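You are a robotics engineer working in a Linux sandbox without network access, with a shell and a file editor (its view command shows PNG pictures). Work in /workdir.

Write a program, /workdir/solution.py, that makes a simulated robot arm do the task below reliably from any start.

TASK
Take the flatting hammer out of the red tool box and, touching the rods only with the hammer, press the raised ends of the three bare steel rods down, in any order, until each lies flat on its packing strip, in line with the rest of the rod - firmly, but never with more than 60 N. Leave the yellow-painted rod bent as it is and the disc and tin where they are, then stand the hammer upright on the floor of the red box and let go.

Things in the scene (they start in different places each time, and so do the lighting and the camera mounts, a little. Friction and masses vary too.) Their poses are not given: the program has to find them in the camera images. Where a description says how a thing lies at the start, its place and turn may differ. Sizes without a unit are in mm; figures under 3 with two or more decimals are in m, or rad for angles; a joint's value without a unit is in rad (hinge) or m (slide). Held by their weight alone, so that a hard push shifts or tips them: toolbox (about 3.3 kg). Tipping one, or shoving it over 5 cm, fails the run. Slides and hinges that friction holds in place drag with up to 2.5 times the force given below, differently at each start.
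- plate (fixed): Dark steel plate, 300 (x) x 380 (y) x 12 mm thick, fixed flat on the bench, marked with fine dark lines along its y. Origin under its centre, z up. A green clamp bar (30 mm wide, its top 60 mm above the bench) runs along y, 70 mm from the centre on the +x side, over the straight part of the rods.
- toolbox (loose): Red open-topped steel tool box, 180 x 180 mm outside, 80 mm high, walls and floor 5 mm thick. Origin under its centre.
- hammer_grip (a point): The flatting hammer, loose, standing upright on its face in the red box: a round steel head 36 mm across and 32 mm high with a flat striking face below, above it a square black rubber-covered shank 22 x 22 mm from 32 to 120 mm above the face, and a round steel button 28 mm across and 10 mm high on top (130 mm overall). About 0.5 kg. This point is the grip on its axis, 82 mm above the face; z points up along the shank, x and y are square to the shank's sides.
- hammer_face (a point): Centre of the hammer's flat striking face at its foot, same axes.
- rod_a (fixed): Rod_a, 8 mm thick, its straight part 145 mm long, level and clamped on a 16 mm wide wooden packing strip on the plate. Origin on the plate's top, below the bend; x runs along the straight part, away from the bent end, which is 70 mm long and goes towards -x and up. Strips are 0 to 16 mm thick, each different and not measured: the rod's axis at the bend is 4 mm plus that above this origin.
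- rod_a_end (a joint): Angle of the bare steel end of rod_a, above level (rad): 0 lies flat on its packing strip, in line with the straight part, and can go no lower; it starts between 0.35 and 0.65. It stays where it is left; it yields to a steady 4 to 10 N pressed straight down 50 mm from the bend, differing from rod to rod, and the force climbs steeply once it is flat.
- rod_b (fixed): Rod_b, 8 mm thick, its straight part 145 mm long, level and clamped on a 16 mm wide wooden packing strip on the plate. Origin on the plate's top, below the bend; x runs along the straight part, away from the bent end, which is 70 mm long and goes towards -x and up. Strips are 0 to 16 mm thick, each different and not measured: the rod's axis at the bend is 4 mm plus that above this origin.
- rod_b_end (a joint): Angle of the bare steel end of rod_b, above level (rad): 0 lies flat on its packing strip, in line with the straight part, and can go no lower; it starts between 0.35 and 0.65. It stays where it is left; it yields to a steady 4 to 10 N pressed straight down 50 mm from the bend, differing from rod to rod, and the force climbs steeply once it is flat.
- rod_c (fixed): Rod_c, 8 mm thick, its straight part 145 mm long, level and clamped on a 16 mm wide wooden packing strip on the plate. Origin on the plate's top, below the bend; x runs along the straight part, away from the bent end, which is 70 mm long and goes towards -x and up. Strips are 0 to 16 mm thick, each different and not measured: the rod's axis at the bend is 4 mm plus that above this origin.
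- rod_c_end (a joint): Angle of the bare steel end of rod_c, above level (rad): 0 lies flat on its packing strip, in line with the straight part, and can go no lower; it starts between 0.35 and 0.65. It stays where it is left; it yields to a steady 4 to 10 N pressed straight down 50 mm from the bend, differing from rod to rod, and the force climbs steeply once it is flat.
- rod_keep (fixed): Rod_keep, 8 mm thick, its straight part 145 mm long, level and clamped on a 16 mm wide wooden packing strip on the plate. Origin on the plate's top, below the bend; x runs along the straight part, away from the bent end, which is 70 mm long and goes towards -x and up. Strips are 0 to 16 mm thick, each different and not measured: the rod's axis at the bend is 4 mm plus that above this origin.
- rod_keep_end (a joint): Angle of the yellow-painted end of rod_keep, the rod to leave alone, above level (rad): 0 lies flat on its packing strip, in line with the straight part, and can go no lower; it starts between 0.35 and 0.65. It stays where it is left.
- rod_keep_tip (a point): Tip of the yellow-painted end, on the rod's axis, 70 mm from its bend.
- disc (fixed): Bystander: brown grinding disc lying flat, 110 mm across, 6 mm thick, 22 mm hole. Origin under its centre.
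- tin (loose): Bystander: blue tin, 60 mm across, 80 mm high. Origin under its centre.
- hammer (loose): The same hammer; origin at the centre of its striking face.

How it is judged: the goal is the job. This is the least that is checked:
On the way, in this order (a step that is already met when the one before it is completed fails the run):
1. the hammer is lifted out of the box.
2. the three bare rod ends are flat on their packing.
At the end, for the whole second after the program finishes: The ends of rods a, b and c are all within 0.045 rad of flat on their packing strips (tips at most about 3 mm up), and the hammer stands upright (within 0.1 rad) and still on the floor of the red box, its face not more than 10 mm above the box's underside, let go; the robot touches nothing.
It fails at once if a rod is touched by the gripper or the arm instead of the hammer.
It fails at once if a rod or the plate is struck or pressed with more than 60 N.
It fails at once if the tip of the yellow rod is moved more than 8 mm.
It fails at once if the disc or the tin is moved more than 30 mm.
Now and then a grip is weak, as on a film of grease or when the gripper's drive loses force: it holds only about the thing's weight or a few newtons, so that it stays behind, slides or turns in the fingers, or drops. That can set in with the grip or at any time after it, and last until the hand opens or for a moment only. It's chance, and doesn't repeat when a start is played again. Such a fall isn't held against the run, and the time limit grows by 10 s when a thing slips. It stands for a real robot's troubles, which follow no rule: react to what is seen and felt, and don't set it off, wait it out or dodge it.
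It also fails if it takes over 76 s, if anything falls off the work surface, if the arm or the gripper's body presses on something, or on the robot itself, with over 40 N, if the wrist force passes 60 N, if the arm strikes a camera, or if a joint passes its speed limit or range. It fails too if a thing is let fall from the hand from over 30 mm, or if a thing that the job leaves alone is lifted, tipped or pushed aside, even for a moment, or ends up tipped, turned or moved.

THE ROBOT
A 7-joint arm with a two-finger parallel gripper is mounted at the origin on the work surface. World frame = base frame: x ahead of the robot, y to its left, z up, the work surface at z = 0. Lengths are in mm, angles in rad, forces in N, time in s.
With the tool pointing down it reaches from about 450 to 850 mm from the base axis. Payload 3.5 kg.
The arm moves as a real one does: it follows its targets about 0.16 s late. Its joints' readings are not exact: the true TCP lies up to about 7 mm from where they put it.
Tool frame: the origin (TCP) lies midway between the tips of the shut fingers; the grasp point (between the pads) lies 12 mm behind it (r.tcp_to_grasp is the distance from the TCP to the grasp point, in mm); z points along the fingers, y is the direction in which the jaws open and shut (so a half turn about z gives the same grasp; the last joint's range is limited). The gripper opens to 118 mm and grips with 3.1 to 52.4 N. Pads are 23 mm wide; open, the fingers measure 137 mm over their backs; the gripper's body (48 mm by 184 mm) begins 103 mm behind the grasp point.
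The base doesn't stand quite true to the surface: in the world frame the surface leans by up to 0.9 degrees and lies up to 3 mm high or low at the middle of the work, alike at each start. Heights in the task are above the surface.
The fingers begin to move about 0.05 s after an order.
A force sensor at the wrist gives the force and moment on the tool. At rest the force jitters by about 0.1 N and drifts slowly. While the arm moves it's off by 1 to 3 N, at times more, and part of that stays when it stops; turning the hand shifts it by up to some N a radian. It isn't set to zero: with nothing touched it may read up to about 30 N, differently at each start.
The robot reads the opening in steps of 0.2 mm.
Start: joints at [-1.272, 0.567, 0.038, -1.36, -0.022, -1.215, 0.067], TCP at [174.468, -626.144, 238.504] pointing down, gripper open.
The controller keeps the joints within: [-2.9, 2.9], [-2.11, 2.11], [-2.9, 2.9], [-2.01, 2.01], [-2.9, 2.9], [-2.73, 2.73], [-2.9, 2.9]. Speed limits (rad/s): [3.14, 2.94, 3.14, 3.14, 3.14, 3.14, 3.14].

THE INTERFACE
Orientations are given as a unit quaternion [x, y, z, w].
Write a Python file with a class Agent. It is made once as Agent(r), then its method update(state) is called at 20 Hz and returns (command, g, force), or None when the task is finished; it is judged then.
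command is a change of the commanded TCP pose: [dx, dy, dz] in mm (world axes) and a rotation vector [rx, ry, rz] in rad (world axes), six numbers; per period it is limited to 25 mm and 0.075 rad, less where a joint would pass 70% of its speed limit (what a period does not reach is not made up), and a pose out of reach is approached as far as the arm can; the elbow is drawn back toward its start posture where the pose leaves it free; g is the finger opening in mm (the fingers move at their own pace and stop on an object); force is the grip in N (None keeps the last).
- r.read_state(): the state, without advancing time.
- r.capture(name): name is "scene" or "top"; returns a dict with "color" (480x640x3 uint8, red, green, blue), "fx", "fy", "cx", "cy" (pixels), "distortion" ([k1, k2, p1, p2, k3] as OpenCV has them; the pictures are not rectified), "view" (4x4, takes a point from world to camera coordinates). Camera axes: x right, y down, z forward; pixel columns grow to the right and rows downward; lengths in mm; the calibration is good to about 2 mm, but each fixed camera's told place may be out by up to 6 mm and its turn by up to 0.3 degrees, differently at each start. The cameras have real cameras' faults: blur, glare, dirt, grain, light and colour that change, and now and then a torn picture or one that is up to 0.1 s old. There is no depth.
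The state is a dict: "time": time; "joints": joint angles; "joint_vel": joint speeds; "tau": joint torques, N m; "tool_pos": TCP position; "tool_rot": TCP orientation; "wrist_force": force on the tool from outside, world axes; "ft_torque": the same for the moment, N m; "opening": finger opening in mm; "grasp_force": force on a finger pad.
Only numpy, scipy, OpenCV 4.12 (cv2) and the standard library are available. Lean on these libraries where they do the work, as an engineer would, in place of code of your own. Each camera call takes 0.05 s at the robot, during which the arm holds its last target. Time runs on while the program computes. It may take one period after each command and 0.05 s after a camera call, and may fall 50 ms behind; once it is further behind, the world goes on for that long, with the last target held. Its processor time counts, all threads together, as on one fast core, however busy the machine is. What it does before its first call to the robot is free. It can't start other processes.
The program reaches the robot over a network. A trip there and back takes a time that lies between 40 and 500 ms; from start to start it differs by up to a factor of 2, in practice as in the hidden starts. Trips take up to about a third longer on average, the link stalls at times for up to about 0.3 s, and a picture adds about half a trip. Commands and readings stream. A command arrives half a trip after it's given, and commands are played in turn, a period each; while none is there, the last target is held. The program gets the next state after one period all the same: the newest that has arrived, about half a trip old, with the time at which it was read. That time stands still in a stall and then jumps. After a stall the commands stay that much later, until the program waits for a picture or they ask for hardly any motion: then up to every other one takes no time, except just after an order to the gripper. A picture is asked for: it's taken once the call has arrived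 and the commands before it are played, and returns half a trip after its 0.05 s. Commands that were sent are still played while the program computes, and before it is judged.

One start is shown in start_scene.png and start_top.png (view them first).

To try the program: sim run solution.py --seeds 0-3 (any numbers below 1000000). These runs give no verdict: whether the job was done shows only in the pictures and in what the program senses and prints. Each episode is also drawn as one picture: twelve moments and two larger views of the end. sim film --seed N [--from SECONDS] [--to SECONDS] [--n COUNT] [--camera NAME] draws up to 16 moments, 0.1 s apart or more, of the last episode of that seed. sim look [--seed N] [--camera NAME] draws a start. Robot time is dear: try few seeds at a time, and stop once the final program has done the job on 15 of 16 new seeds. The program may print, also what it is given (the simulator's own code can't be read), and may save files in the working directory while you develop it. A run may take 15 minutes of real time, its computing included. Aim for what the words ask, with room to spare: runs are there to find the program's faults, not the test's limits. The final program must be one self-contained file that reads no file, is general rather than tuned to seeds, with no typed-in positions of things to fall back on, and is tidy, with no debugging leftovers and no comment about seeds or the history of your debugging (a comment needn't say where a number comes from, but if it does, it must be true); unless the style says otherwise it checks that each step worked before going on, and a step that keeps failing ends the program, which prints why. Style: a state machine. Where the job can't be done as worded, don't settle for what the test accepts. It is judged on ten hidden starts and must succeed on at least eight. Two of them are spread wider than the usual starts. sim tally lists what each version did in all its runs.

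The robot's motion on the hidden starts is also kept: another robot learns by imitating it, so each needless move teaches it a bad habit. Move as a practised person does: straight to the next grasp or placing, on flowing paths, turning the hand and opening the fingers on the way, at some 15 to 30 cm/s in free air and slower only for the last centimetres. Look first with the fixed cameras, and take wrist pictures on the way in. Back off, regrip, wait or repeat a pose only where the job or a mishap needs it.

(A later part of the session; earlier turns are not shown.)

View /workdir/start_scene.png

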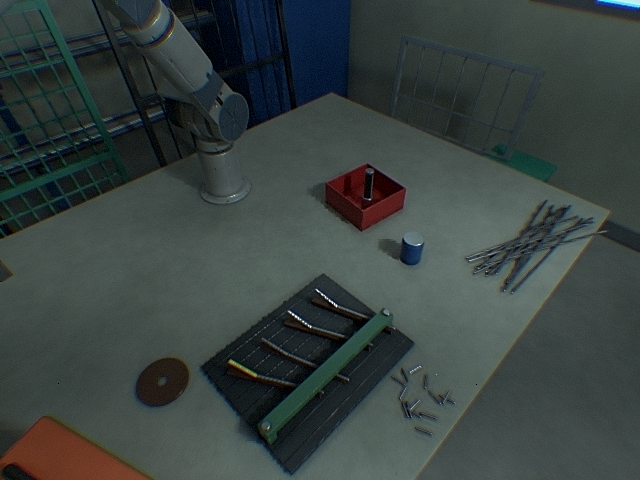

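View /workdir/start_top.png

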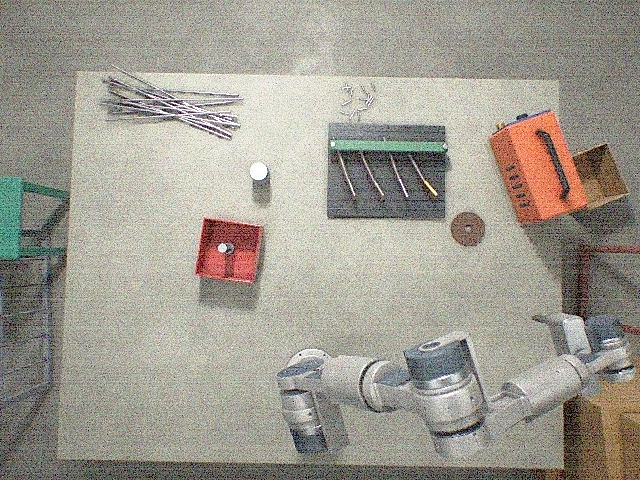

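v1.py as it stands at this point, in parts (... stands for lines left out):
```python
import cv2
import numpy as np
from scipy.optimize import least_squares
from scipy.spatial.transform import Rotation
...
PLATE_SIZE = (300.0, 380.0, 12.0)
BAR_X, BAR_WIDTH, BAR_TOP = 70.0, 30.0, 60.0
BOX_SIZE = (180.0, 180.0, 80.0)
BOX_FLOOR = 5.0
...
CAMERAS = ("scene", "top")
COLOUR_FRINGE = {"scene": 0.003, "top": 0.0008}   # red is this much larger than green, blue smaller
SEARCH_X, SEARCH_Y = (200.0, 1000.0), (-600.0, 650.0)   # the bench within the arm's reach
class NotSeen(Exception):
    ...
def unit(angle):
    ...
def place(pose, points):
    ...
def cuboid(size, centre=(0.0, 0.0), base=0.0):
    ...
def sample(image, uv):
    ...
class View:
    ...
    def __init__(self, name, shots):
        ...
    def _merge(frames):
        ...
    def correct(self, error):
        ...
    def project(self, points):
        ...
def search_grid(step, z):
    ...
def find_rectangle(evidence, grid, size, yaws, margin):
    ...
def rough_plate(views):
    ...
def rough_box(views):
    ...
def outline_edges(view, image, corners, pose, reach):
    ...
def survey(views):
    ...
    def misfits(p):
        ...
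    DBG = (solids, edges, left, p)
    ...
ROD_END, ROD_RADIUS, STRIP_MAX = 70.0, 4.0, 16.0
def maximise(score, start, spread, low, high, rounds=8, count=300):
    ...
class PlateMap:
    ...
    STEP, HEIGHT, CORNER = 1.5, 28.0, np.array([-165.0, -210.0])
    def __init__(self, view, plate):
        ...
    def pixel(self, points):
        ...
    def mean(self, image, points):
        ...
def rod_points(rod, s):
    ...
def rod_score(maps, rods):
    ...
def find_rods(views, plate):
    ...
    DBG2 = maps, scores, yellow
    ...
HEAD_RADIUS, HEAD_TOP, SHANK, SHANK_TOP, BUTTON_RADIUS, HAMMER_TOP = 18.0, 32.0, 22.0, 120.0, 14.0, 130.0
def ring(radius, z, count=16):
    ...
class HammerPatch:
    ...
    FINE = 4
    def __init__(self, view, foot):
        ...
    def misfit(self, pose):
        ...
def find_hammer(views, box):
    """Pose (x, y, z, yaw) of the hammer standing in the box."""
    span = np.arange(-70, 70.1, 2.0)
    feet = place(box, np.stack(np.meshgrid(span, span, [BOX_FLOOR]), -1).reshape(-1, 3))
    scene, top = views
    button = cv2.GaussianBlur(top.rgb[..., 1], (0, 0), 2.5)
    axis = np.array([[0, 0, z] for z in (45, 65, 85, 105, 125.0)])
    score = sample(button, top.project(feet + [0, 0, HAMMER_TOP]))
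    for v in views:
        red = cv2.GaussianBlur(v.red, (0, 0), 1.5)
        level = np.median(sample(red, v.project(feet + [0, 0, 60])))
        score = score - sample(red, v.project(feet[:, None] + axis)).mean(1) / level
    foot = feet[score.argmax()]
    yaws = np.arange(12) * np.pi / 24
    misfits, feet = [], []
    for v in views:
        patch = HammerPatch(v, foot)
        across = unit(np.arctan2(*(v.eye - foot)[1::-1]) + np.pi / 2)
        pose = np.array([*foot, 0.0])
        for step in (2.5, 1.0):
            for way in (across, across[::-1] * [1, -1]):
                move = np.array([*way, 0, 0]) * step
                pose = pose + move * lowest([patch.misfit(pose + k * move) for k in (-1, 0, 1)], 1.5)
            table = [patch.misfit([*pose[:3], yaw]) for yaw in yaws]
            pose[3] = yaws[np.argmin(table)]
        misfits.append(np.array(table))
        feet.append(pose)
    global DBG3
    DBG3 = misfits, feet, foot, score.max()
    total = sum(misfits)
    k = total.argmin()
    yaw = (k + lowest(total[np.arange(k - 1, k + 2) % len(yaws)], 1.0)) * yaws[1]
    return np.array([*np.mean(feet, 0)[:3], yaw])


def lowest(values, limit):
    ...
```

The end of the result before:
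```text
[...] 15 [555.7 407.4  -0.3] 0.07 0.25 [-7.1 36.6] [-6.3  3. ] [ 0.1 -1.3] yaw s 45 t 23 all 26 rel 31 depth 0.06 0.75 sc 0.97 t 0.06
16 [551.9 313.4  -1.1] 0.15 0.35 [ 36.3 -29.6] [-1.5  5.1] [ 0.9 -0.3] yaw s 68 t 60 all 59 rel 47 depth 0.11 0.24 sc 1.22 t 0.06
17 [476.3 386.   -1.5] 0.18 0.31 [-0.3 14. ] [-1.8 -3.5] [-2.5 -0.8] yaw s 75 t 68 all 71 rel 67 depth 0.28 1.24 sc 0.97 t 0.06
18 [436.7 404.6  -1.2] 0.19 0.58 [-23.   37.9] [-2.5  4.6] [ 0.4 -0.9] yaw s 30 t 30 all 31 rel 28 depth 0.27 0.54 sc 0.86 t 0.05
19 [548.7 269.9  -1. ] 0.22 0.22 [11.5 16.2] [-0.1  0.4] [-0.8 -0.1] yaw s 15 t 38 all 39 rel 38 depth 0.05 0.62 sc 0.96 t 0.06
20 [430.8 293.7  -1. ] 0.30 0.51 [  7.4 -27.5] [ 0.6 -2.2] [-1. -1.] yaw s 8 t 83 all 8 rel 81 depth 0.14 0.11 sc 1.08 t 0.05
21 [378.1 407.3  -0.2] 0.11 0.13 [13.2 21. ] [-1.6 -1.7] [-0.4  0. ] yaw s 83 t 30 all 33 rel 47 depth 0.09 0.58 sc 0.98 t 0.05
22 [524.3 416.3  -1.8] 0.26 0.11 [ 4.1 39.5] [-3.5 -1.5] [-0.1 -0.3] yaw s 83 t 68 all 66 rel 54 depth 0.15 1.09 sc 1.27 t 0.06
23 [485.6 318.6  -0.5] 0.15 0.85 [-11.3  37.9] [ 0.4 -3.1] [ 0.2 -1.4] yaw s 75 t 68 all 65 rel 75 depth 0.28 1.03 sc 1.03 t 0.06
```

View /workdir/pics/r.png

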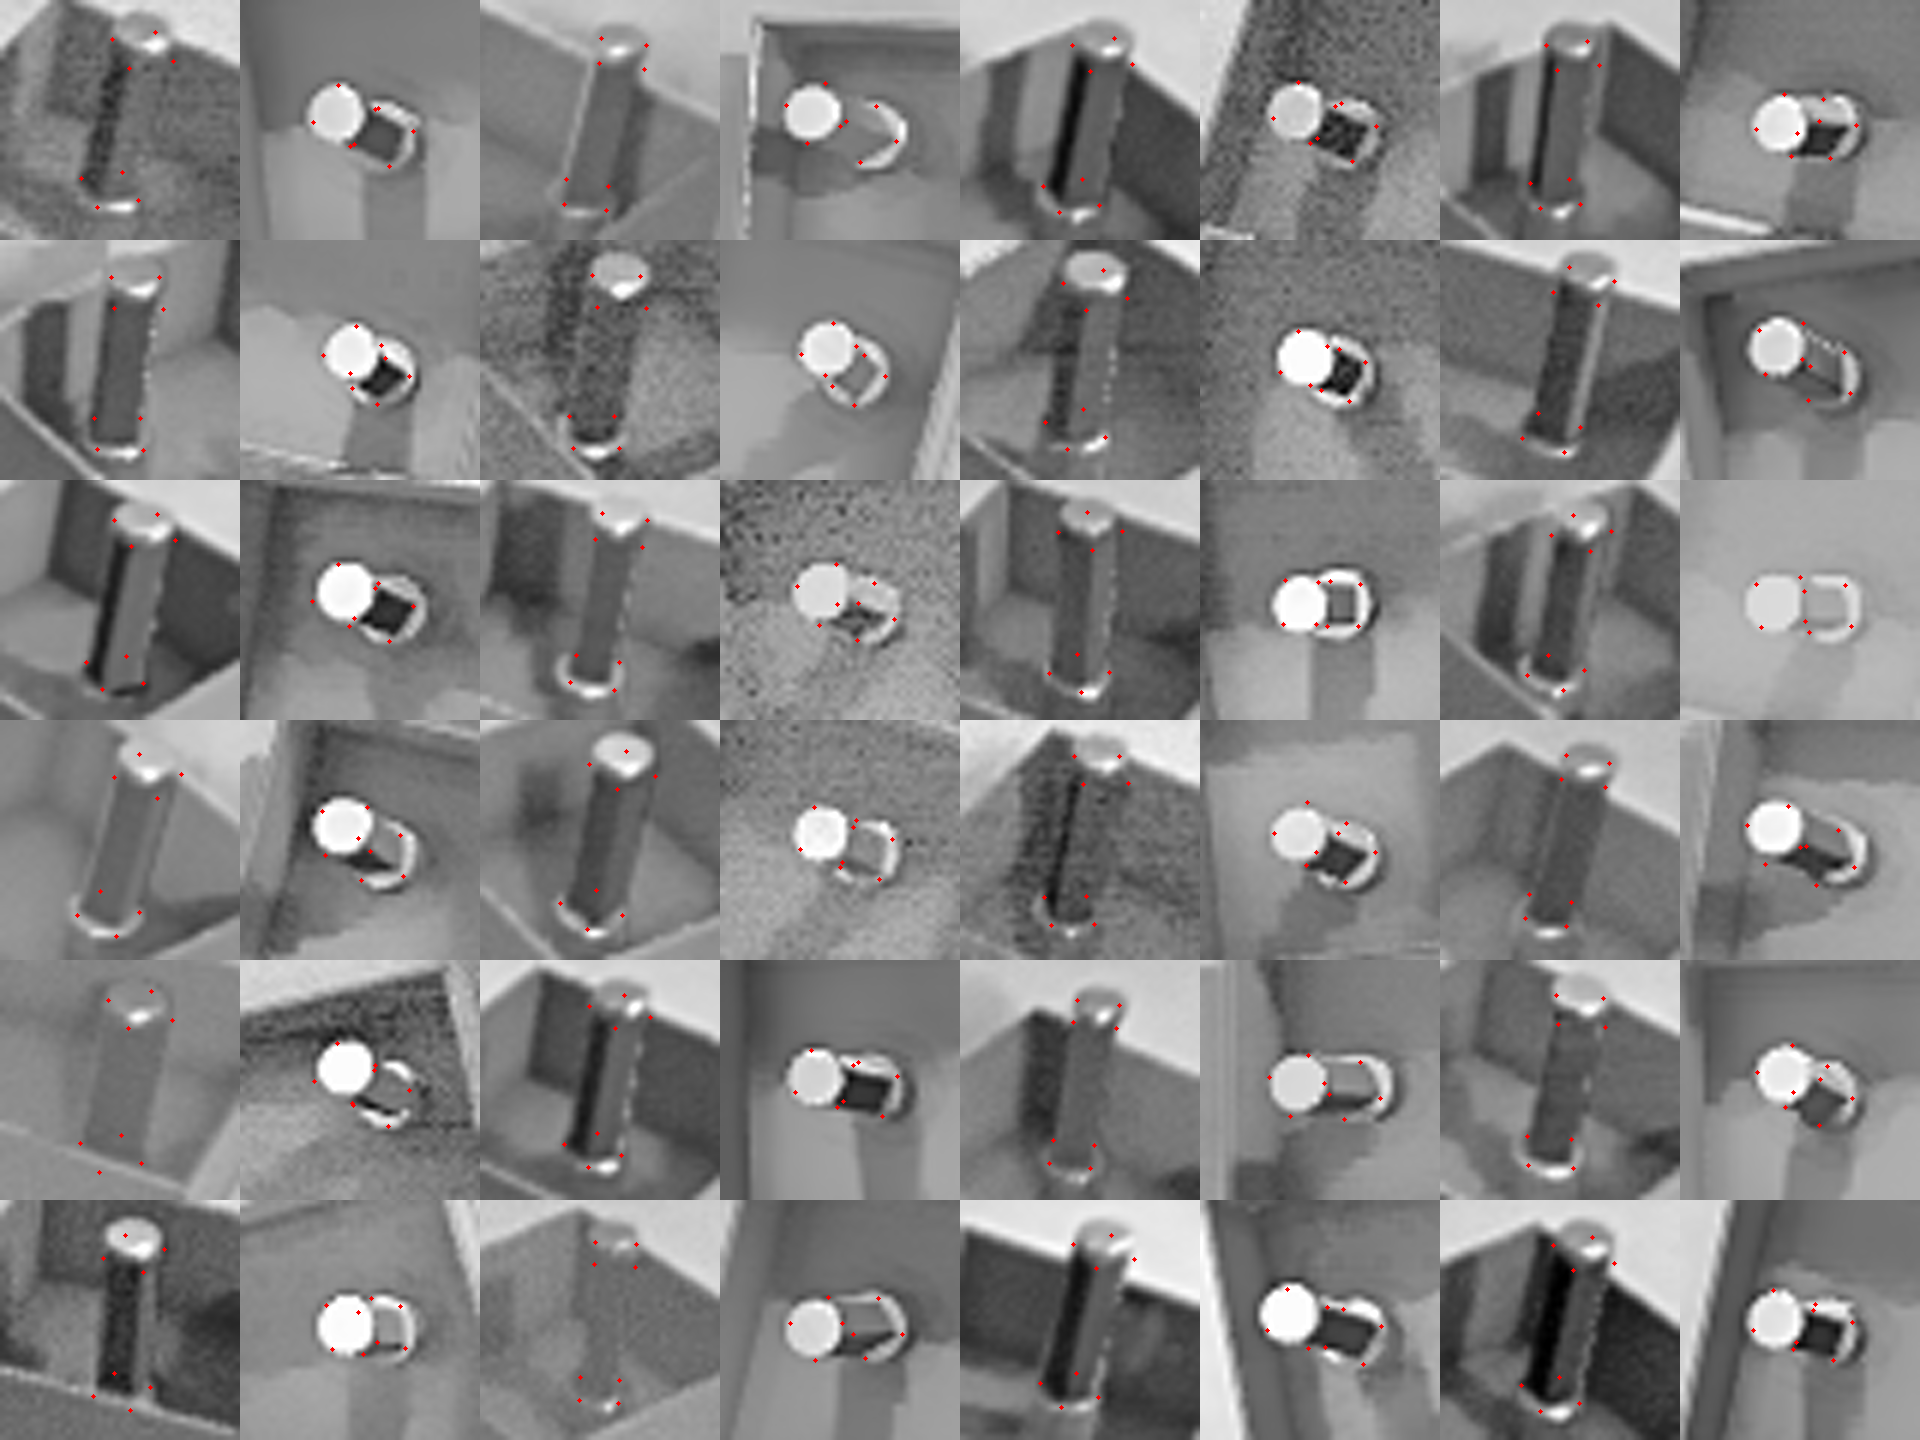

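```bash
cd /workdir; sed -i 's/return np.array(\[\*np.mean(feet, 0)\[:3\], yaw\])/return np.array([*(0.2 * feet[0] + 0.8 * feet[1])[:3], yaw])/' v1.py
cat > m0.py <<'E'
import pickle
def wrap(a,p=2*np.pi): return (a+p/2)%p-p/2
def route(points, speed=260., v0=0., v1=0., accel=600., blend=60.):
    P=np.array(points,float); path=[P[:1]]
    for a,b,c in zip(P,P[1:],P[2:]):
        la,lc=np.linalg.norm(a-b),np.linalg.norm(c-b)
        p=b+(a-b)*min(blend/la,.5); q=b+(c-b)*min(blend/lc,.5); t=np.linspace(0,1,12)[:,None]
        path.append((1-t)**2*p+2*t*(1-t)*b+t*t*q)
    path=np.vstack(path+[P[-1:]]); s=np.r_[0,np.cumsum(np.linalg.norm(np.diff(path,axis=0),axis=1))]
    x=0;v=v0
    while x<s[-1]:
        v=min(speed,v+accel*.05,max(np.sqrt(v1**2+2*accel*(s[-1]-x))-accel*.025,10)); x=min(s[-1],x+v*.05)
        yield np.array([np.interp(x,s,path[:,k]) for k in range(3)]),x/s[-1]
class Agent:
    def __init__(s,r):
        s.r=r;s.log=[];s.g=118;s.f=50;s.tag='';s.gen=s.run()
    def update(s,st):
        s.st=st
        c=next(s.gen,None)
        if c is None:
            pickle.dump(s.log,open('log.pkl','wb'));return None
        s.log.append((s.tag,st,s.cmd.copy()));return c,s.g,s.f
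    def to(s,p,yaw=None):
        yaw=s.yaw if yaw is None else yaw
        c=np.r_[p-s.cmd,0,0,yaw-s.yaw];s.cmd=np.array(p);s.yaw=yaw;return c
    def go(s,pts,yaw=None,**k):
        y0=s.yaw;yaw=y0 if yaw is None else yaw
        for p,u in route([s.cmd]+pts,**k): yield s.to(p,y0+(yaw-y0)*min(1,u/.85))
    def wait(s,n):
        for _ in range(n): yield s.to(s.cmd)
    def run(s):
        V=[View(n,[s.r.capture(n) for _ in range(3)]) for n in CAMERAS]
        pl,bx=survey(V);rods,ye=find_rods(V,pl);h=find_hammer(V,bx)
        print(pl,bx,h,rods,ye)
        s.cmd=s.st['tool_pos'].copy();R=Rotation.from_quat(s.st['tool_rot']).as_matrix();s.yaw=np.arctan2(R[1,0],R[0,0])
        want=pl[3]+rods[:,1].mean()-np.pi/2
        yaw=want+.3+wrap(h[3]-want-.3,np.pi/2)
        G=88-11.5;s.g=60;s.tag='appr';up=lambda z:np.array([0,0,z])
        yield from s.go([np.array([560,-150,220.]),h[:3]+up(190),h[:3]+up(G)],yaw,blend=200)
        yield from s.wait(6);s.tag='close';s.g=0
        yield from s.wait(20);s.tag='lift'
        first=True
        for i in (3,2,1,0):
            if i==ye: continue
            tip=place(pl,rod_points(rods[i],np.array([-70.]))[0]);d=np.r_[unit(pl[3]+rods[i,1]),0]
            flat=place(pl,rod_points(rods[i]*[1,1,1,1,0],np.array([-70.]))[0])
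            print('tip z',tip[2]+4+G,'flat',flat[2]+4+G)
            t=tip+6*d+up(G+4+15);z=G+(135 if first else 105)
            s.tag='carry'
            yield from s.go([np.r_[s.cmd[:2],z+(40 if first else 0)],np.r_[t[:2],z],t],want)
            first=False
            yield from s.wait(8);f0=s.st['wrist_force'][2];s.tag='press%d'%i
            while s.st['wrist_force'][2]-f0<28 and s.cmd[2]>flat[2]+G-15:
                z=s.cmd[2]-(.5 if s.cmd[2]>flat[2]+G+12 else .25)
                hh=np.clip(z-G-4-flat[2],0,tip[2]-flat[2])
                yield s.to(np.r_[(flat+d*(76-np.sqrt(4900-hh*hh)))[:2],z])
            yield from s.wait(8)
        s.tag='back'
        yield from s.go([np.r_[s.cmd[:2],G+135],bx[:3]+up(G+160),bx[:3]+up(G+20)])
        yield from s.wait(8);f0=s.st['wrist_force'][2];s.tag='set'
        while s.st['wrist_force'][2]-f0<5: yield s.to(s.cmd-up(.5))
        yield from s.wait(8);s.g=60;s.tag='open'
        yield from s.wait(14)
        yield from s.go([s.cmd+up(90)])
E
cat v1.py m0.py > exp.py; sim run exp.py --seeds 3; python3 -c "import matplotlib; print(matplotlib.__version__)"; ls pics
```

```text
seed 3: ran (56.3 s, 0.31 s of it while the program computed)
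  peaks (forces smoothed over 0.04 s; joint_speed as a share of its limit): {'wrist_N': 27.62, 'joint_speed': 0.19}
  printed:
    [ 6.46163361e+02 -1.96025892e+02  1.44675549e+00  2.62073484e-01] [ 4.29424956e+02  3.30371632e+02 -3.09941508e+00 -1.97573408e-01] [405.61375212 337.35444549   1.90058492   0.94642179] [[-97.63014457   0.55208903  14.73742236 -42.18746538   0.64283097]
     [-21.63779856   0.41712068  11.97956712 -42.35221273   0.38298277]
     [ 65.20124294   0.42610445   5.8793343  -48.59074824   0.56349173]
     [137.99973411   0.60042472   3.87609966 -30.65604496   0.45960706]] 0
    tip z 132.8745735919175 flat 101.82285515387872
    tip z 141.21598358467094 flat 103.82608978876387
    tip z 136.0845389722781 flat 109.92632261172882
seed 3 drawn, picture: /workdir/pics/film_25_3.png
1 run
b.png
film_25_3.png
look_1.png
m_scene0.png
m_scene1.png
m_top0.png
m_top1.png
r.png
z1.png
z2.png
Traceback (most recent call last):
  File "<string>", line 1, in <module>
    import matplotlib; print(matplotlib.__version__)
    ^^^^^^^^^^^^^^^^^
ModuleNotFoundError: No module named 'matplotlib'
```

View /workdir/pics/film_25_3.png

```bash
cd /workdir; cat > pl.py <<'E'
import pickle,sys,numpy as np
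L=pickle.load(open(sys.argv[1],'rb'));a,b,k=float(sys.argv[2]),float(sys.argv[3]),int(sys.argv[4])
np.set_printoptions(suppress=True,precision=1,linewidth=220,floatmode='fixed')
for tag,st,c in [l for l in L if a<=l[1]['time']<=b][::k]:
    print('%.2f'%st['time'],tag,'z %.1f'%c[2],st['tool_pos']-c,st['wrist_force']-L[0][1]['wrist_force'],(st['ft_torque']-L[0][1]['ft_torque'])*10,'%.1f %.1f'%(st['opening'],st['grasp_force']))
E
python3 pl.py log.pkl 0 6 6; python3 pl.py log.pkl 6 24 3
```

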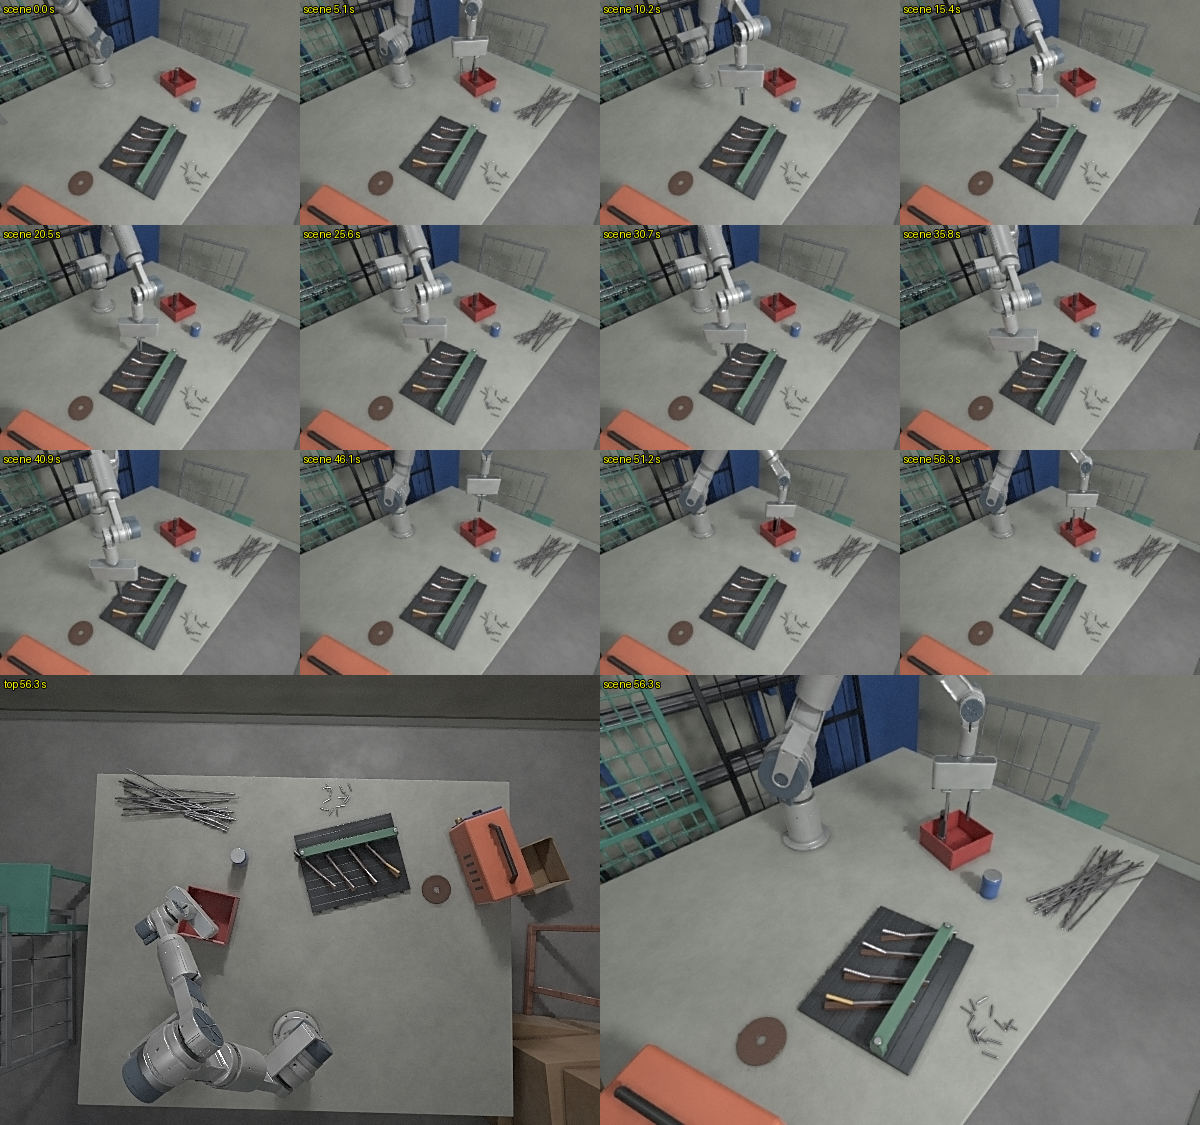

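```text
0.00 appr z 237.7 [-0.9 -1.2  0.0] [0.0 0.0 0.0] [0.0 0.0 0.0] 118.0 0.0
1.42 appr z 236.5 [-25.3 -30.4   0.6] [-0.3 -0.7 -0.3] [-0.3  0.5  0.0] 87.1 0.0
1.72 appr z 234.3 [-43.5 -54.6   2.5] [ 0.8 -0.8  1.1] [-0.2  0.3 -0.0] 60.0 0.0
2.02 appr z 232.0 [-45.3 -56.4   3.5] [-0.5  0.9  0.5] [ 0.1  0.0 -0.0] 60.0 0.0
2.31 appr z 229.8 [-49.0 -59.0   3.7] [ 1.0 -0.5 -0.9] [0.0 0.1 0.1] 60.0 0.0
2.62 appr z 227.5 [-47.5 -57.9   3.5] [-0.6 -0.1 -1.6] [0.0 0.2 0.1] 60.0 0.0
2.92 appr z 225.2 [-45.7 -57.0   3.4] [-0.4 -0.4 -1.1] [0.1 0.0 0.0] 60.0 0.0
3.23 appr z 222.5 [-38.4 -62.1   5.0] [-0.2 -1.3 -0.4] [-0.0  0.0 -0.1] 60.0 0.0
3.52 appr z 219.2 [-24.8 -70.9   8.2] [-0.2  0.1  0.4] [-0.1 -0.4 -0.0] 60.0 0.0
3.82 appr z 215.3 [ -7.9 -74.5   6.9] [1.8 0.2 0.3] [-0.0 -0.1  0.0] 60.0 0.0
4.12 appr z 211.1 [  8.0 -72.2   4.7] [ 0.7 -0.3 -0.6] [ 0.1 -0.2 -0.0] 60.0 0.0
4.42 appr z 206.8 [ 19.4 -70.0   4.9] [ 0.2  0.1 -0.2] [ 0.1 -0.0 -0.0] 60.0 0.0
4.72 appr z 202.5 [ 21.2 -69.5   5.2] [ 0.0  0.7 -0.9] [ 0.2  0.0 -0.1] 60.0 0.0
5.02 appr z 195.0 [ 22.2 -71.6   8.9] [ 0.8 -0.2 -1.2] [ 0.1  0.1 -0.1] 60.0 0.0
5.33 appr z 176.9 [ 18.8 -69.5  19.8] [ 0.5 -1.0 -0.1] [ 0.2  0.0 -0.1] 60.0 0.0
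5.61 appr z 120.0 [  8.7 -41.2  57.4] [ 0.4 -0.5  0.5] [ 0.2  0.0 -0.1] 60.0 0.0
5.92 appr z 80.0 [-1.1  2.4 42.2] [-1.8  0.8 -0.9] [ 0.2  0.1 -0.1] 60.0 0.0
6.02 appr z 78.4 [-1.5  2.3 25.4] [-0.5 -0.3 -1.4] [ 0.2  0.0 -0.1] 60.0 0.0
6.17 appr z 78.4 [-0.8  1.6  8.6] [-0.3 -0.5 -0.4] [ 0.1  0.1 -0.1] 60.0 0.0
6.33 appr z 78.4 [ 0.4 -0.2  2.8] [-0.2  0.1 -0.3] [ 0.1 -0.0 -0.0] 60.0 0.0
6.46 close z 78.4 [-0.6 -1.0  1.5] [ 0.1 -0.1 -0.1] [0.2 0.0 0.0] 60.0 0.0
6.62 close z 78.4 [-2.0 -2.3  0.1] [-0.0  0.5  0.0] [ 0.2 -0.1  0.0] 40.4 0.0
6.78 close z 78.4 [-1.2 -1.4  0.1] [-0.2 -0.4 -1.2] [-0.6  1.0  0.0] 21.5 50.0
6.92 close z 78.4 [-0.7 -0.9  0.1] [-0.4 -0.6 -4.0] [-0.8  0.5 -0.1] 21.7 40.8
7.07 close z 78.4 [-0.1 -0.3  0.3] [-0.7 -0.9 -3.7] [-0.5  0.5 -0.0] 21.7 38.3
7.22 close z 78.4 [0.3 0.1 0.6] [-0.2 -0.4 -4.1] [-0.5  0.6 -0.1] 21.7 38.3
7.32 carry z 79.9 [ 0.4  0.2 -0.9] [-0.7 -0.6 -4.1] [-0.6  0.7 -0.1] 21.7 38.3
7.53 carry z 93.4 [  0.4   0.1 -14.2] [-0.1 -0.2 -4.3] [ 1.1 -0.7 -0.1] 21.7 38.3
7.67 carry z 120.4 [ -0.2  -0.3 -40.5] [ 0.1  0.2 -3.9] [ 1.7 -1.3 -0.0] 21.7 38.3
7.83 carry z 158.4 [ -1.3  -1.4 -68.3] [-0.5 -0.9 -4.7] [ 1.1 -0.6  0.0] 21.7 38.3
7.97 carry z 197.4 [ -0.9  -0.9 -80.3] [-1.2  0.0 -4.8] [-0.2  0.5  0.0] 21.3 38.3
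8.11 carry z 233.3 [ -3.8  12.0 -83.6] [ 0.2 -0.6  0.7] [ 0.3 -0.0  0.0] 2.1 0.0
8.26 carry z 246.9 [-14.2  45.7 -58.2] [-2.0  1.2 -0.2] [ 0.4  0.1 -0.0] 0.4 0.0
8.43 carry z 244.4 [-24.1  74.0 -16.4] [-0.7 -0.1  0.7] [ 1.1  0.4 -0.1] 0.4 0.0
8.57 carry z 241.2 [-24.6  82.7   5.0] [ 0.4 -0.2  0.1] [0.2 0.3 0.0] 0.4 0.0
8.71 carry z 238.0 [-24.7  87.9  10.6] [ 0.3  0.3 -0.8] [ 0.2 -0.0  0.1] 0.4 0.0
8.87 carry z 234.8 [-24.9  84.9  10.6] [-1.3 -0.5 -0.9] [ 0.1  0.1 -0.1] 0.4 0.0
9.03 carry z 231.6 [-23.9  82.9  10.6] [ 1.2  0.5 -0.7] [ 0.2 -0.0 -0.1] 0.4 0.0
9.18 carry z 228.5 [-23.3  83.0  12.9] [ 0.5 -0.4  0.9] [ 0.2  0.1 -0.1] 0.4 0.0
9.32 carry z 225.3 [-24.8  84.6  13.2] [-0.7 -1.4 -0.2] [ 0.2 -0.0 -0.0] 0.4 0.0
9.47 carry z 222.1 [-27.5  81.8  10.6] [-0.6 -0.9  0.1] [ 0.0  0.2 -0.0] 0.4 0.0
9.62 carry z 218.9 [-27.1  82.1  10.7] [-0.6 -0.1  0.4] [0.1 0.0 0.1] 0.4 0.0
9.78 carry z 215.6 [-26.2  82.4  11.0] [-0.5  0.4  0.2] [ 0.1 -0.0 -0.0] 0.4 0.0
9.93 carry z 204.6 [-23.7  80.9  18.8] [ 0.9 -0.4  0.6] [ 0.1 -0.0  0.0] 0.4 0.0
10.07 carry z 176.0 [-15.9  57.4  44.0] [ 0.8  1.3 -0.4] [ 0.2  0.0 -0.0] 0.4 0.0
10.22 carry z 155.2 [-7.9 19.7 54.5] [-0.0 -1.6  1.2] [-0.8  0.3 -0.0] 0.4 0.0
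10.37 carry z 147.9 [ 1.0  1.6 39.6] [-0.7 -0.1 -0.6] [-0.5 -0.6 -0.0] 0.4 0.0
10.53 carry z 147.9 [ 2.4 -0.5 16.5] [-0.5 -0.1 -0.8] [ 0.0 -0.0 -0.0] 0.4 0.0
10.68 carry z 147.9 [1.2 0.5 4.9] [-0.5 -0.3 -1.3] [ 0.1  0.1 -0.0] 0.4 0.0
10.82 carry z 147.9 [0.9 0.7 2.5] [-0.1 -0.1 -0.1] [ 0.0  0.1 -0.0] 0.4 0.0
10.97 press3 z 146.4 [0.5 0.6 3.0] [ 0.0 -0.1 -0.4] [0.1 0.1 0.0] 0.4 0.0
11.08 press3 z 144.9 [0.2 0.1 4.0] [ 0.1  0.1 -0.6] [ 0.1  0.0 -0.0] 0.4 0.0
11.27 press3 z 143.4 [ 0.2 -0.1  4.5] [-0.4 -0.2 -0.6] [ 0.1  0.1 -0.0] 0.4 0.0
11.43 press3 z 141.9 [ 0.0 -0.2  4.1] [-0.3 -0.1 -0.5] [ 0.1  0.1 -0.1] 0.4 0.0
11.57 press3 z 140.4 [-0.0 -0.2  4.1] [-0.6  0.2 -0.4] [ 0.0  0.0 -0.0] 0.4 0.0
11.72 press3 z 138.9 [-0.0 -0.3  4.0] [-0.3 -0.1 -0.3] [ 0.2  0.1 -0.0] 0.4 0.0
11.87 press3 z 137.4 [-0.0 -0.3  4.1] [ 0.2 -0.1 -0.7] [ 0.2  0.1 -0.1] 0.4 0.0
12.02 press3 z 135.9 [-0.0 -0.3  4.1] [-0.2 -0.1 -0.4] [ 0.1  0.0 -0.1] 0.4 0.0
12.18 press3 z 134.4 [-0.0 -0.3  4.0] [ 0.1 -0.0 -0.0] [ 0.1 -0.0  0.0] 0.4 0.0
12.32 press3 z 132.9 [-0.0 -0.3  4.1] [-0.2 -0.1 -0.4] [ 0.1  0.0 -0.0] 0.4 0.0
12.47 press3 z 131.4 [0.5 0.3 4.1] [-0.4 -0.4 -0.4] [ 0.0  0.1 -0.0] 0.4 0.0
12.62 press3 z 129.9 [0.9 0.7 4.0] [-0.1 -0.4 -0.6] [ 0.1 -0.1 -0.0] 0.4 0.0
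12.78 press3 z 128.4 [0.9 0.8 4.0] [-0.1 -0.2 -0.3] [ 0.1  0.0 -0.1] 0.4 0.0
12.91 press3 z 126.9 [0.9 0.8 4.2] [ 0.1  0.2 -0.5] [ 0.1 -0.0 -0.1] 0.4 0.0
13.07 press3 z 125.4 [0.8 0.7 4.1] [-0.3 -0.3 -0.4] [ 0.1  0.0 -0.0] 0.4 0.0
13.22 press3 z 123.9 [0.8 0.6 4.1] [-0.3 -0.1 -0.2] [ 0.1 -0.0 -0.1] 0.4 0.0
13.38 press3 z 122.4 [0.7 0.6 4.1] [ 0.4 -0.2 -0.1] [ 0.2 -0.0  0.0] 0.4 0.0
13.53 press3 z 120.9 [0.7 0.5 4.0] [ 0.1 -0.1 -0.6] [ 0.2 -0.1  0.1] 0.4 0.0
13.68 press3 z 119.4 [0.6 0.4 4.0] [ 0.0 -0.1 -0.4] [ 0.1 -0.0  0.0] 0.4 0.0
13.82 press3 z 117.9 [0.6 0.4 4.0] [-0.0 -0.5  0.0] [ 0.0 -0.0  0.1] 0.4 0.0
13.97 press3 z 116.4 [0.5 0.3 4.0] [-0.4  0.2 -0.5] [0.2 0.0 0.1] 0.4 0.0
14.11 press3 z 114.9 [0.5 0.3 4.2] [-0.4  0.3 -0.4] [0.1 0.0 0.0] 0.4 0.0
14.28 press3 z 113.4 [0.4 0.2 4.0] [-0.2  0.1 -0.6] [0.1 0.0 0.0] 0.4 0.0
14.43 press3 z 111.9 [0.4 0.1 4.0] [ 0.2 -0.3 -0.3] [-0.0  0.0 -0.0] 0.4 0.0
14.57 press3 z 110.4 [0.3 0.1 4.0] [-0.5 -0.1 -0.3] [ 0.1  0.1 -0.1] 0.4 0.0
14.72 press3 z 109.1 [0.2 0.0 3.8] [-0.7  0.1 -0.2] [0.2 0.1 0.0] 0.4 0.0
14.87 press3 z 108.4 [ 0.2 -0.1  3.1] [-0.4 -0.4 -0.3] [ 0.1 -0.0  0.0] 0.4 0.0
14.93 press3 z 107.6 [ 0.2 -0.1  3.2] [-0.4 -0.2 -0.2] [0.1 0.1 0.0] 0.4 0.0
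15.18 press3 z 106.9 [ 0.1 -0.2  2.5] [-0.0 -0.3 -0.2] [ 0.1  0.0 -0.0] 0.4 0.0
15.32 press3 z 106.1 [ 0.1 -0.2  2.9] [-0.3 -0.2 -0.0] [0.1 0.0 0.0] 0.4 0.0
15.47 press3 z 105.4 [ 0.1 -0.2  3.1] [-0.1 -0.2 -0.4] [ 0.1  0.0 -0.0] 0.4 0.0
15.62 press3 z 104.6 [ 0.1 -0.2  3.1] [ 0.2 -0.1 -0.0] [ 0.1 -0.0  0.0] 0.4 0.0
15.77 press3 z 103.9 [ 0.1 -0.2  3.1] [ 0.5 -0.0 -0.3] [ 0.1 -0.0 -0.0] 0.4 0.0
15.93 press3 z 103.1 [ 0.0 -0.2  3.1] [ 0.2 -0.3 -0.1] [ 0.1 -0.0  0.0] 0.4 0.0
16.07 press3 z 102.4 [ 0.0 -0.2  3.1] [-0.3 -0.2 -0.7] [ 0.1  0.0 -0.0] 0.4 0.0
16.23 press3 z 101.6 [ 0.0 -0.3  3.1] [-0.1 -0.3 -0.0] [0.1 0.0 0.0] 0.4 0.0
16.38 press3 z 100.9 [-0.0 -0.3  3.1] [-0.2 -0.4 -0.0] [ 0.1 -0.0 -0.1] 0.4 0.0
16.52 press3 z 100.1 [-0.0 -0.3  3.1] [-0.3 -0.3 -0.3] [ 0.1 -0.0  0.0] 0.4 0.0
16.68 press3 z 99.4 [-0.0 -0.3  3.1] [-0.5 -0.2 -0.4] [ 0.1  0.1 -0.1] 0.4 0.0
16.82 press3 z 98.6 [-0.0 -0.3  3.1] [-0.3 -0.3 -0.7] [ 0.1  0.1 -0.1] 0.4 0.0
16.98 press3 z 97.9 [-0.0 -0.3  3.1] [-0.2  0.1 -0.2] [ 0.1  0.0 -0.0] 0.4 0.0
17.12 press3 z 97.1 [-0.0 -0.3  3.1] [ 0.0 -0.2 -0.2] [ 0.1 -0.0 -0.0] 0.4 0.0
17.27 press3 z 96.4 [-0.0 -0.3  3.1] [ 0.2 -0.2 -0.6] [ 0.1 -0.1 -0.1] 0.4 0.0
17.42 press3 z 95.6 [-0.0 -0.3  3.1] [-0.2  0.0 -0.1] [0.1 0.1 0.0] 0.4 0.0
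17.57 press3 z 94.9 [-0.0 -0.3  3.1] [-0.1  0.2 -0.3] [ 0.1 -0.0  0.1] 0.4 0.0
17.73 press3 z 94.1 [-0.0 -0.3  3.1] [ 0.3 -0.0 -0.1] [ 0.1 -0.1 -0.0] 0.4 0.0
17.88 press3 z 93.4 [-0.0 -0.3  3.1] [-0.0  0.2 -0.3] [ 0.2 -0.0  0.0] 0.4 0.0
18.02 press3 z 92.6 [-0.0 -0.3  3.1] [-0.2 -0.3 -0.1] [ 0.1 -0.1  0.1] 0.4 0.0
18.18 press3 z 91.9 [-0.0 -0.3  3.1] [ 0.4 -0.4 -0.1] [ 0.0 -0.0 -0.0] 0.4 0.0
18.32 press3 z 91.1 [-0.0 -0.3  3.1] [ 0.4 -0.2  0.2] [ 0.0  0.0 -0.0] 0.4 0.0
18.47 press3 z 90.4 [-0.0 -0.3  3.1] [ 0.1 -0.4 -0.3] [ 0.1 -0.1 -0.0] 0.4 0.0
18.62 press3 z 89.6 [-0.0 -0.3  3.1] [ 0.4 -0.0 -0.3] [ 0.2 -0.1  0.1] 0.4 0.0
18.77 press3 z 88.9 [-0.0 -0.3  3.1] [ 0.1 -0.1 -0.4] [ 0.1  0.0 -0.0] 0.4 0.0
18.93 press3 z 88.1 [-0.0 -0.3  3.1] [ 0.1  0.1 -0.1] [0.1 0.0 0.0] 0.4 0.0
19.07 press3 z 87.4 [-0.0 -0.3  3.1] [ 0.2 -0.2 -0.4] [0.1 0.0 0.0] 0.4 0.0
19.23 press3 z 86.6 [-0.0 -0.3  3.1] [-0.4 -0.3 -0.3] [ 0.1 -0.0 -0.0] 0.4 0.0
19.38 press3 z 85.9 [-0.0 -0.3  3.1] [-0.3 -0.3  0.1] [ 0.1 -0.1 -0.0] 0.4 0.0
19.52 press3 z 85.1 [-0.0 -0.3  3.1] [-0.0 -0.4 -0.2] [ 0.0  0.1 -0.1] 0.4 0.0
19.67 press3 z 84.4 [-0.0 -0.3  3.1] [-0.0 -0.2 -0.2] [ 0.1 -0.1 -0.0] 0.4 0.0
19.82 press3 z 83.6 [-0.0 -0.3  3.1] [ 0.1 -0.2 -0.1] [ 0.1 -0.0 -0.0] 0.4 0.0
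19.97 press3 z 82.9 [-0.0 -0.3  3.1] [-0.3  0.2  0.2] [ 0.2 -0.1 -0.0] 0.4 0.0
20.12 press3 z 82.6 [-0.0 -0.3  2.6] [-0.2 -0.1 -0.4] [ 0.1  0.0 -0.0] 0.4 0.0
20.27 press3 z 82.6 [-0.0 -0.3  1.9] [-0.4 -0.4 -0.2] [ 0.1 -0.1 -0.1] 0.4 0.0
20.42 press3 z 82.6 [-0.0 -0.3  1.1] [-0.3 -0.1 -0.6] [0.2 0.1 0.0] 0.4 0.0
20.56 carry z 91.6 [-0.0 -0.3 -8.2] [-0.3  0.2 -0.6] [ 0.2  0.1 -0.1] 0.4 0.0
20.73 carry z 114.1 [ -0.0  -0.3 -30.8] [-0.3 -0.0 -0.3] [ 0.1  0.0 -0.0] 0.4 0.0
20.88 carry z 149.6 [ -4.8   1.8 -57.4] [-0.5  0.8 -1.0] [ 0.2  0.4 -0.0] 0.4 0.0
21.02 carry z 180.1 [ -3.1  22.2 -60.0] [-0.8  0.2 -1.5] [ 0.1  0.0 -0.0] 0.4 0.0
21.16 carry z 178.4 [ -3.0  51.8 -26.8] [ 0.9  1.3 -0.2] [0.9 0.0 0.0] 0.4 0.0
21.31 carry z 162.6 [-1.1 36.5 14.1] [ 0.2  0.4 -1.1] [ 0.3 -0.3  0.0] 0.4 0.0
21.47 carry z 156.2 [-1.9  7.3 21.1] [ 0.1 -0.0  0.9] [-0.8 -0.2 -0.0] 0.4 0.0
21.62 carry z 156.2 [ 0.7 -0.2  7.2] [ 0.1 -0.2 -0.5] [-0.1 -0.1  0.0] 0.4 0.0
21.77 carry z 156.2 [ 1.5 -0.2  2.5] [ 0.1  0.0 -0.1] [ 0.1 -0.0  0.0] 0.4 0.0
21.92 carry z 156.2 [ 0.9 -0.0  1.5] [-0.0 -0.1 -0.1] [ 0.2  0.0 -0.0] 0.4 0.0
22.06 press2 z 154.7 [ 0.5 -0.0  2.6] [ 0.0  0.0 -0.5] [ 0.0 -0.0 -0.0] 0.4 0.0
22.22 press2 z 153.2 [ 0.3 -0.0  3.7] [-0.2 -0.2 -0.3] [0.1 0.0 0.0] 0.4 0.0
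22.38 press2 z 151.7 [ 0.2 -0.0  3.9] [-0.2  0.4 -0.0] [ 0.1  0.1 -0.0] 0.4 0.0
22.52 press2 z 150.2 [ 0.0 -0.2  3.5] [ 0.2 -0.5  0.2] [0.0 0.0 0.0] 0.4 0.0
22.66 press2 z 148.7 [-0.0 -0.3  3.6] [ 0.0 -0.1 -0.1] [ 0.1 -0.0 -0.0] 0.4 0.0
22.82 press2 z 147.2 [-0.0 -0.3  3.5] [-0.2 -0.0 -0.2] [0.2 0.0 0.1] 0.4 0.0
22.96 press2 z 145.7 [-0.0 -0.3  3.6] [ 0.2 -0.1  0.2] [ 0.1 -0.0  0.1] 0.4 0.0
23.12 press2 z 144.2 [-0.0 -0.3  3.5] [ 0.1 -0.0 -0.1] [ 0.1  0.0 -0.0] 0.4 0.0
23.27 press2 z 142.7 [-0.0 -0.3  3.5] [ 0.4  0.1 -0.3] [ 0.1 -0.0  0.1] 0.4 0.0
23.42 press2 z 141.2 [-0.0 -0.3  3.5] [ 0.2 -0.3 -0.5] [ 0.1 -0.0 -0.1] 0.4 0.0
23.57 press2 z 139.7 [0.7 0.3 3.5] [ 0.0 -0.0 -0.6] [ 0.1 -0.1 -0.0] 0.4 0.0
23.73 press2 z 138.2 [1.2 0.7 3.4] [ 0.1  0.2 -0.2] [ 0.2 -0.1  0.0] 0.4 0.0
23.87 press2 z 136.7 [1.2 0.7 3.5] [0.1 0.3 0.1] [ 0.1 -0.0  0.1] 0.4 0.0
```

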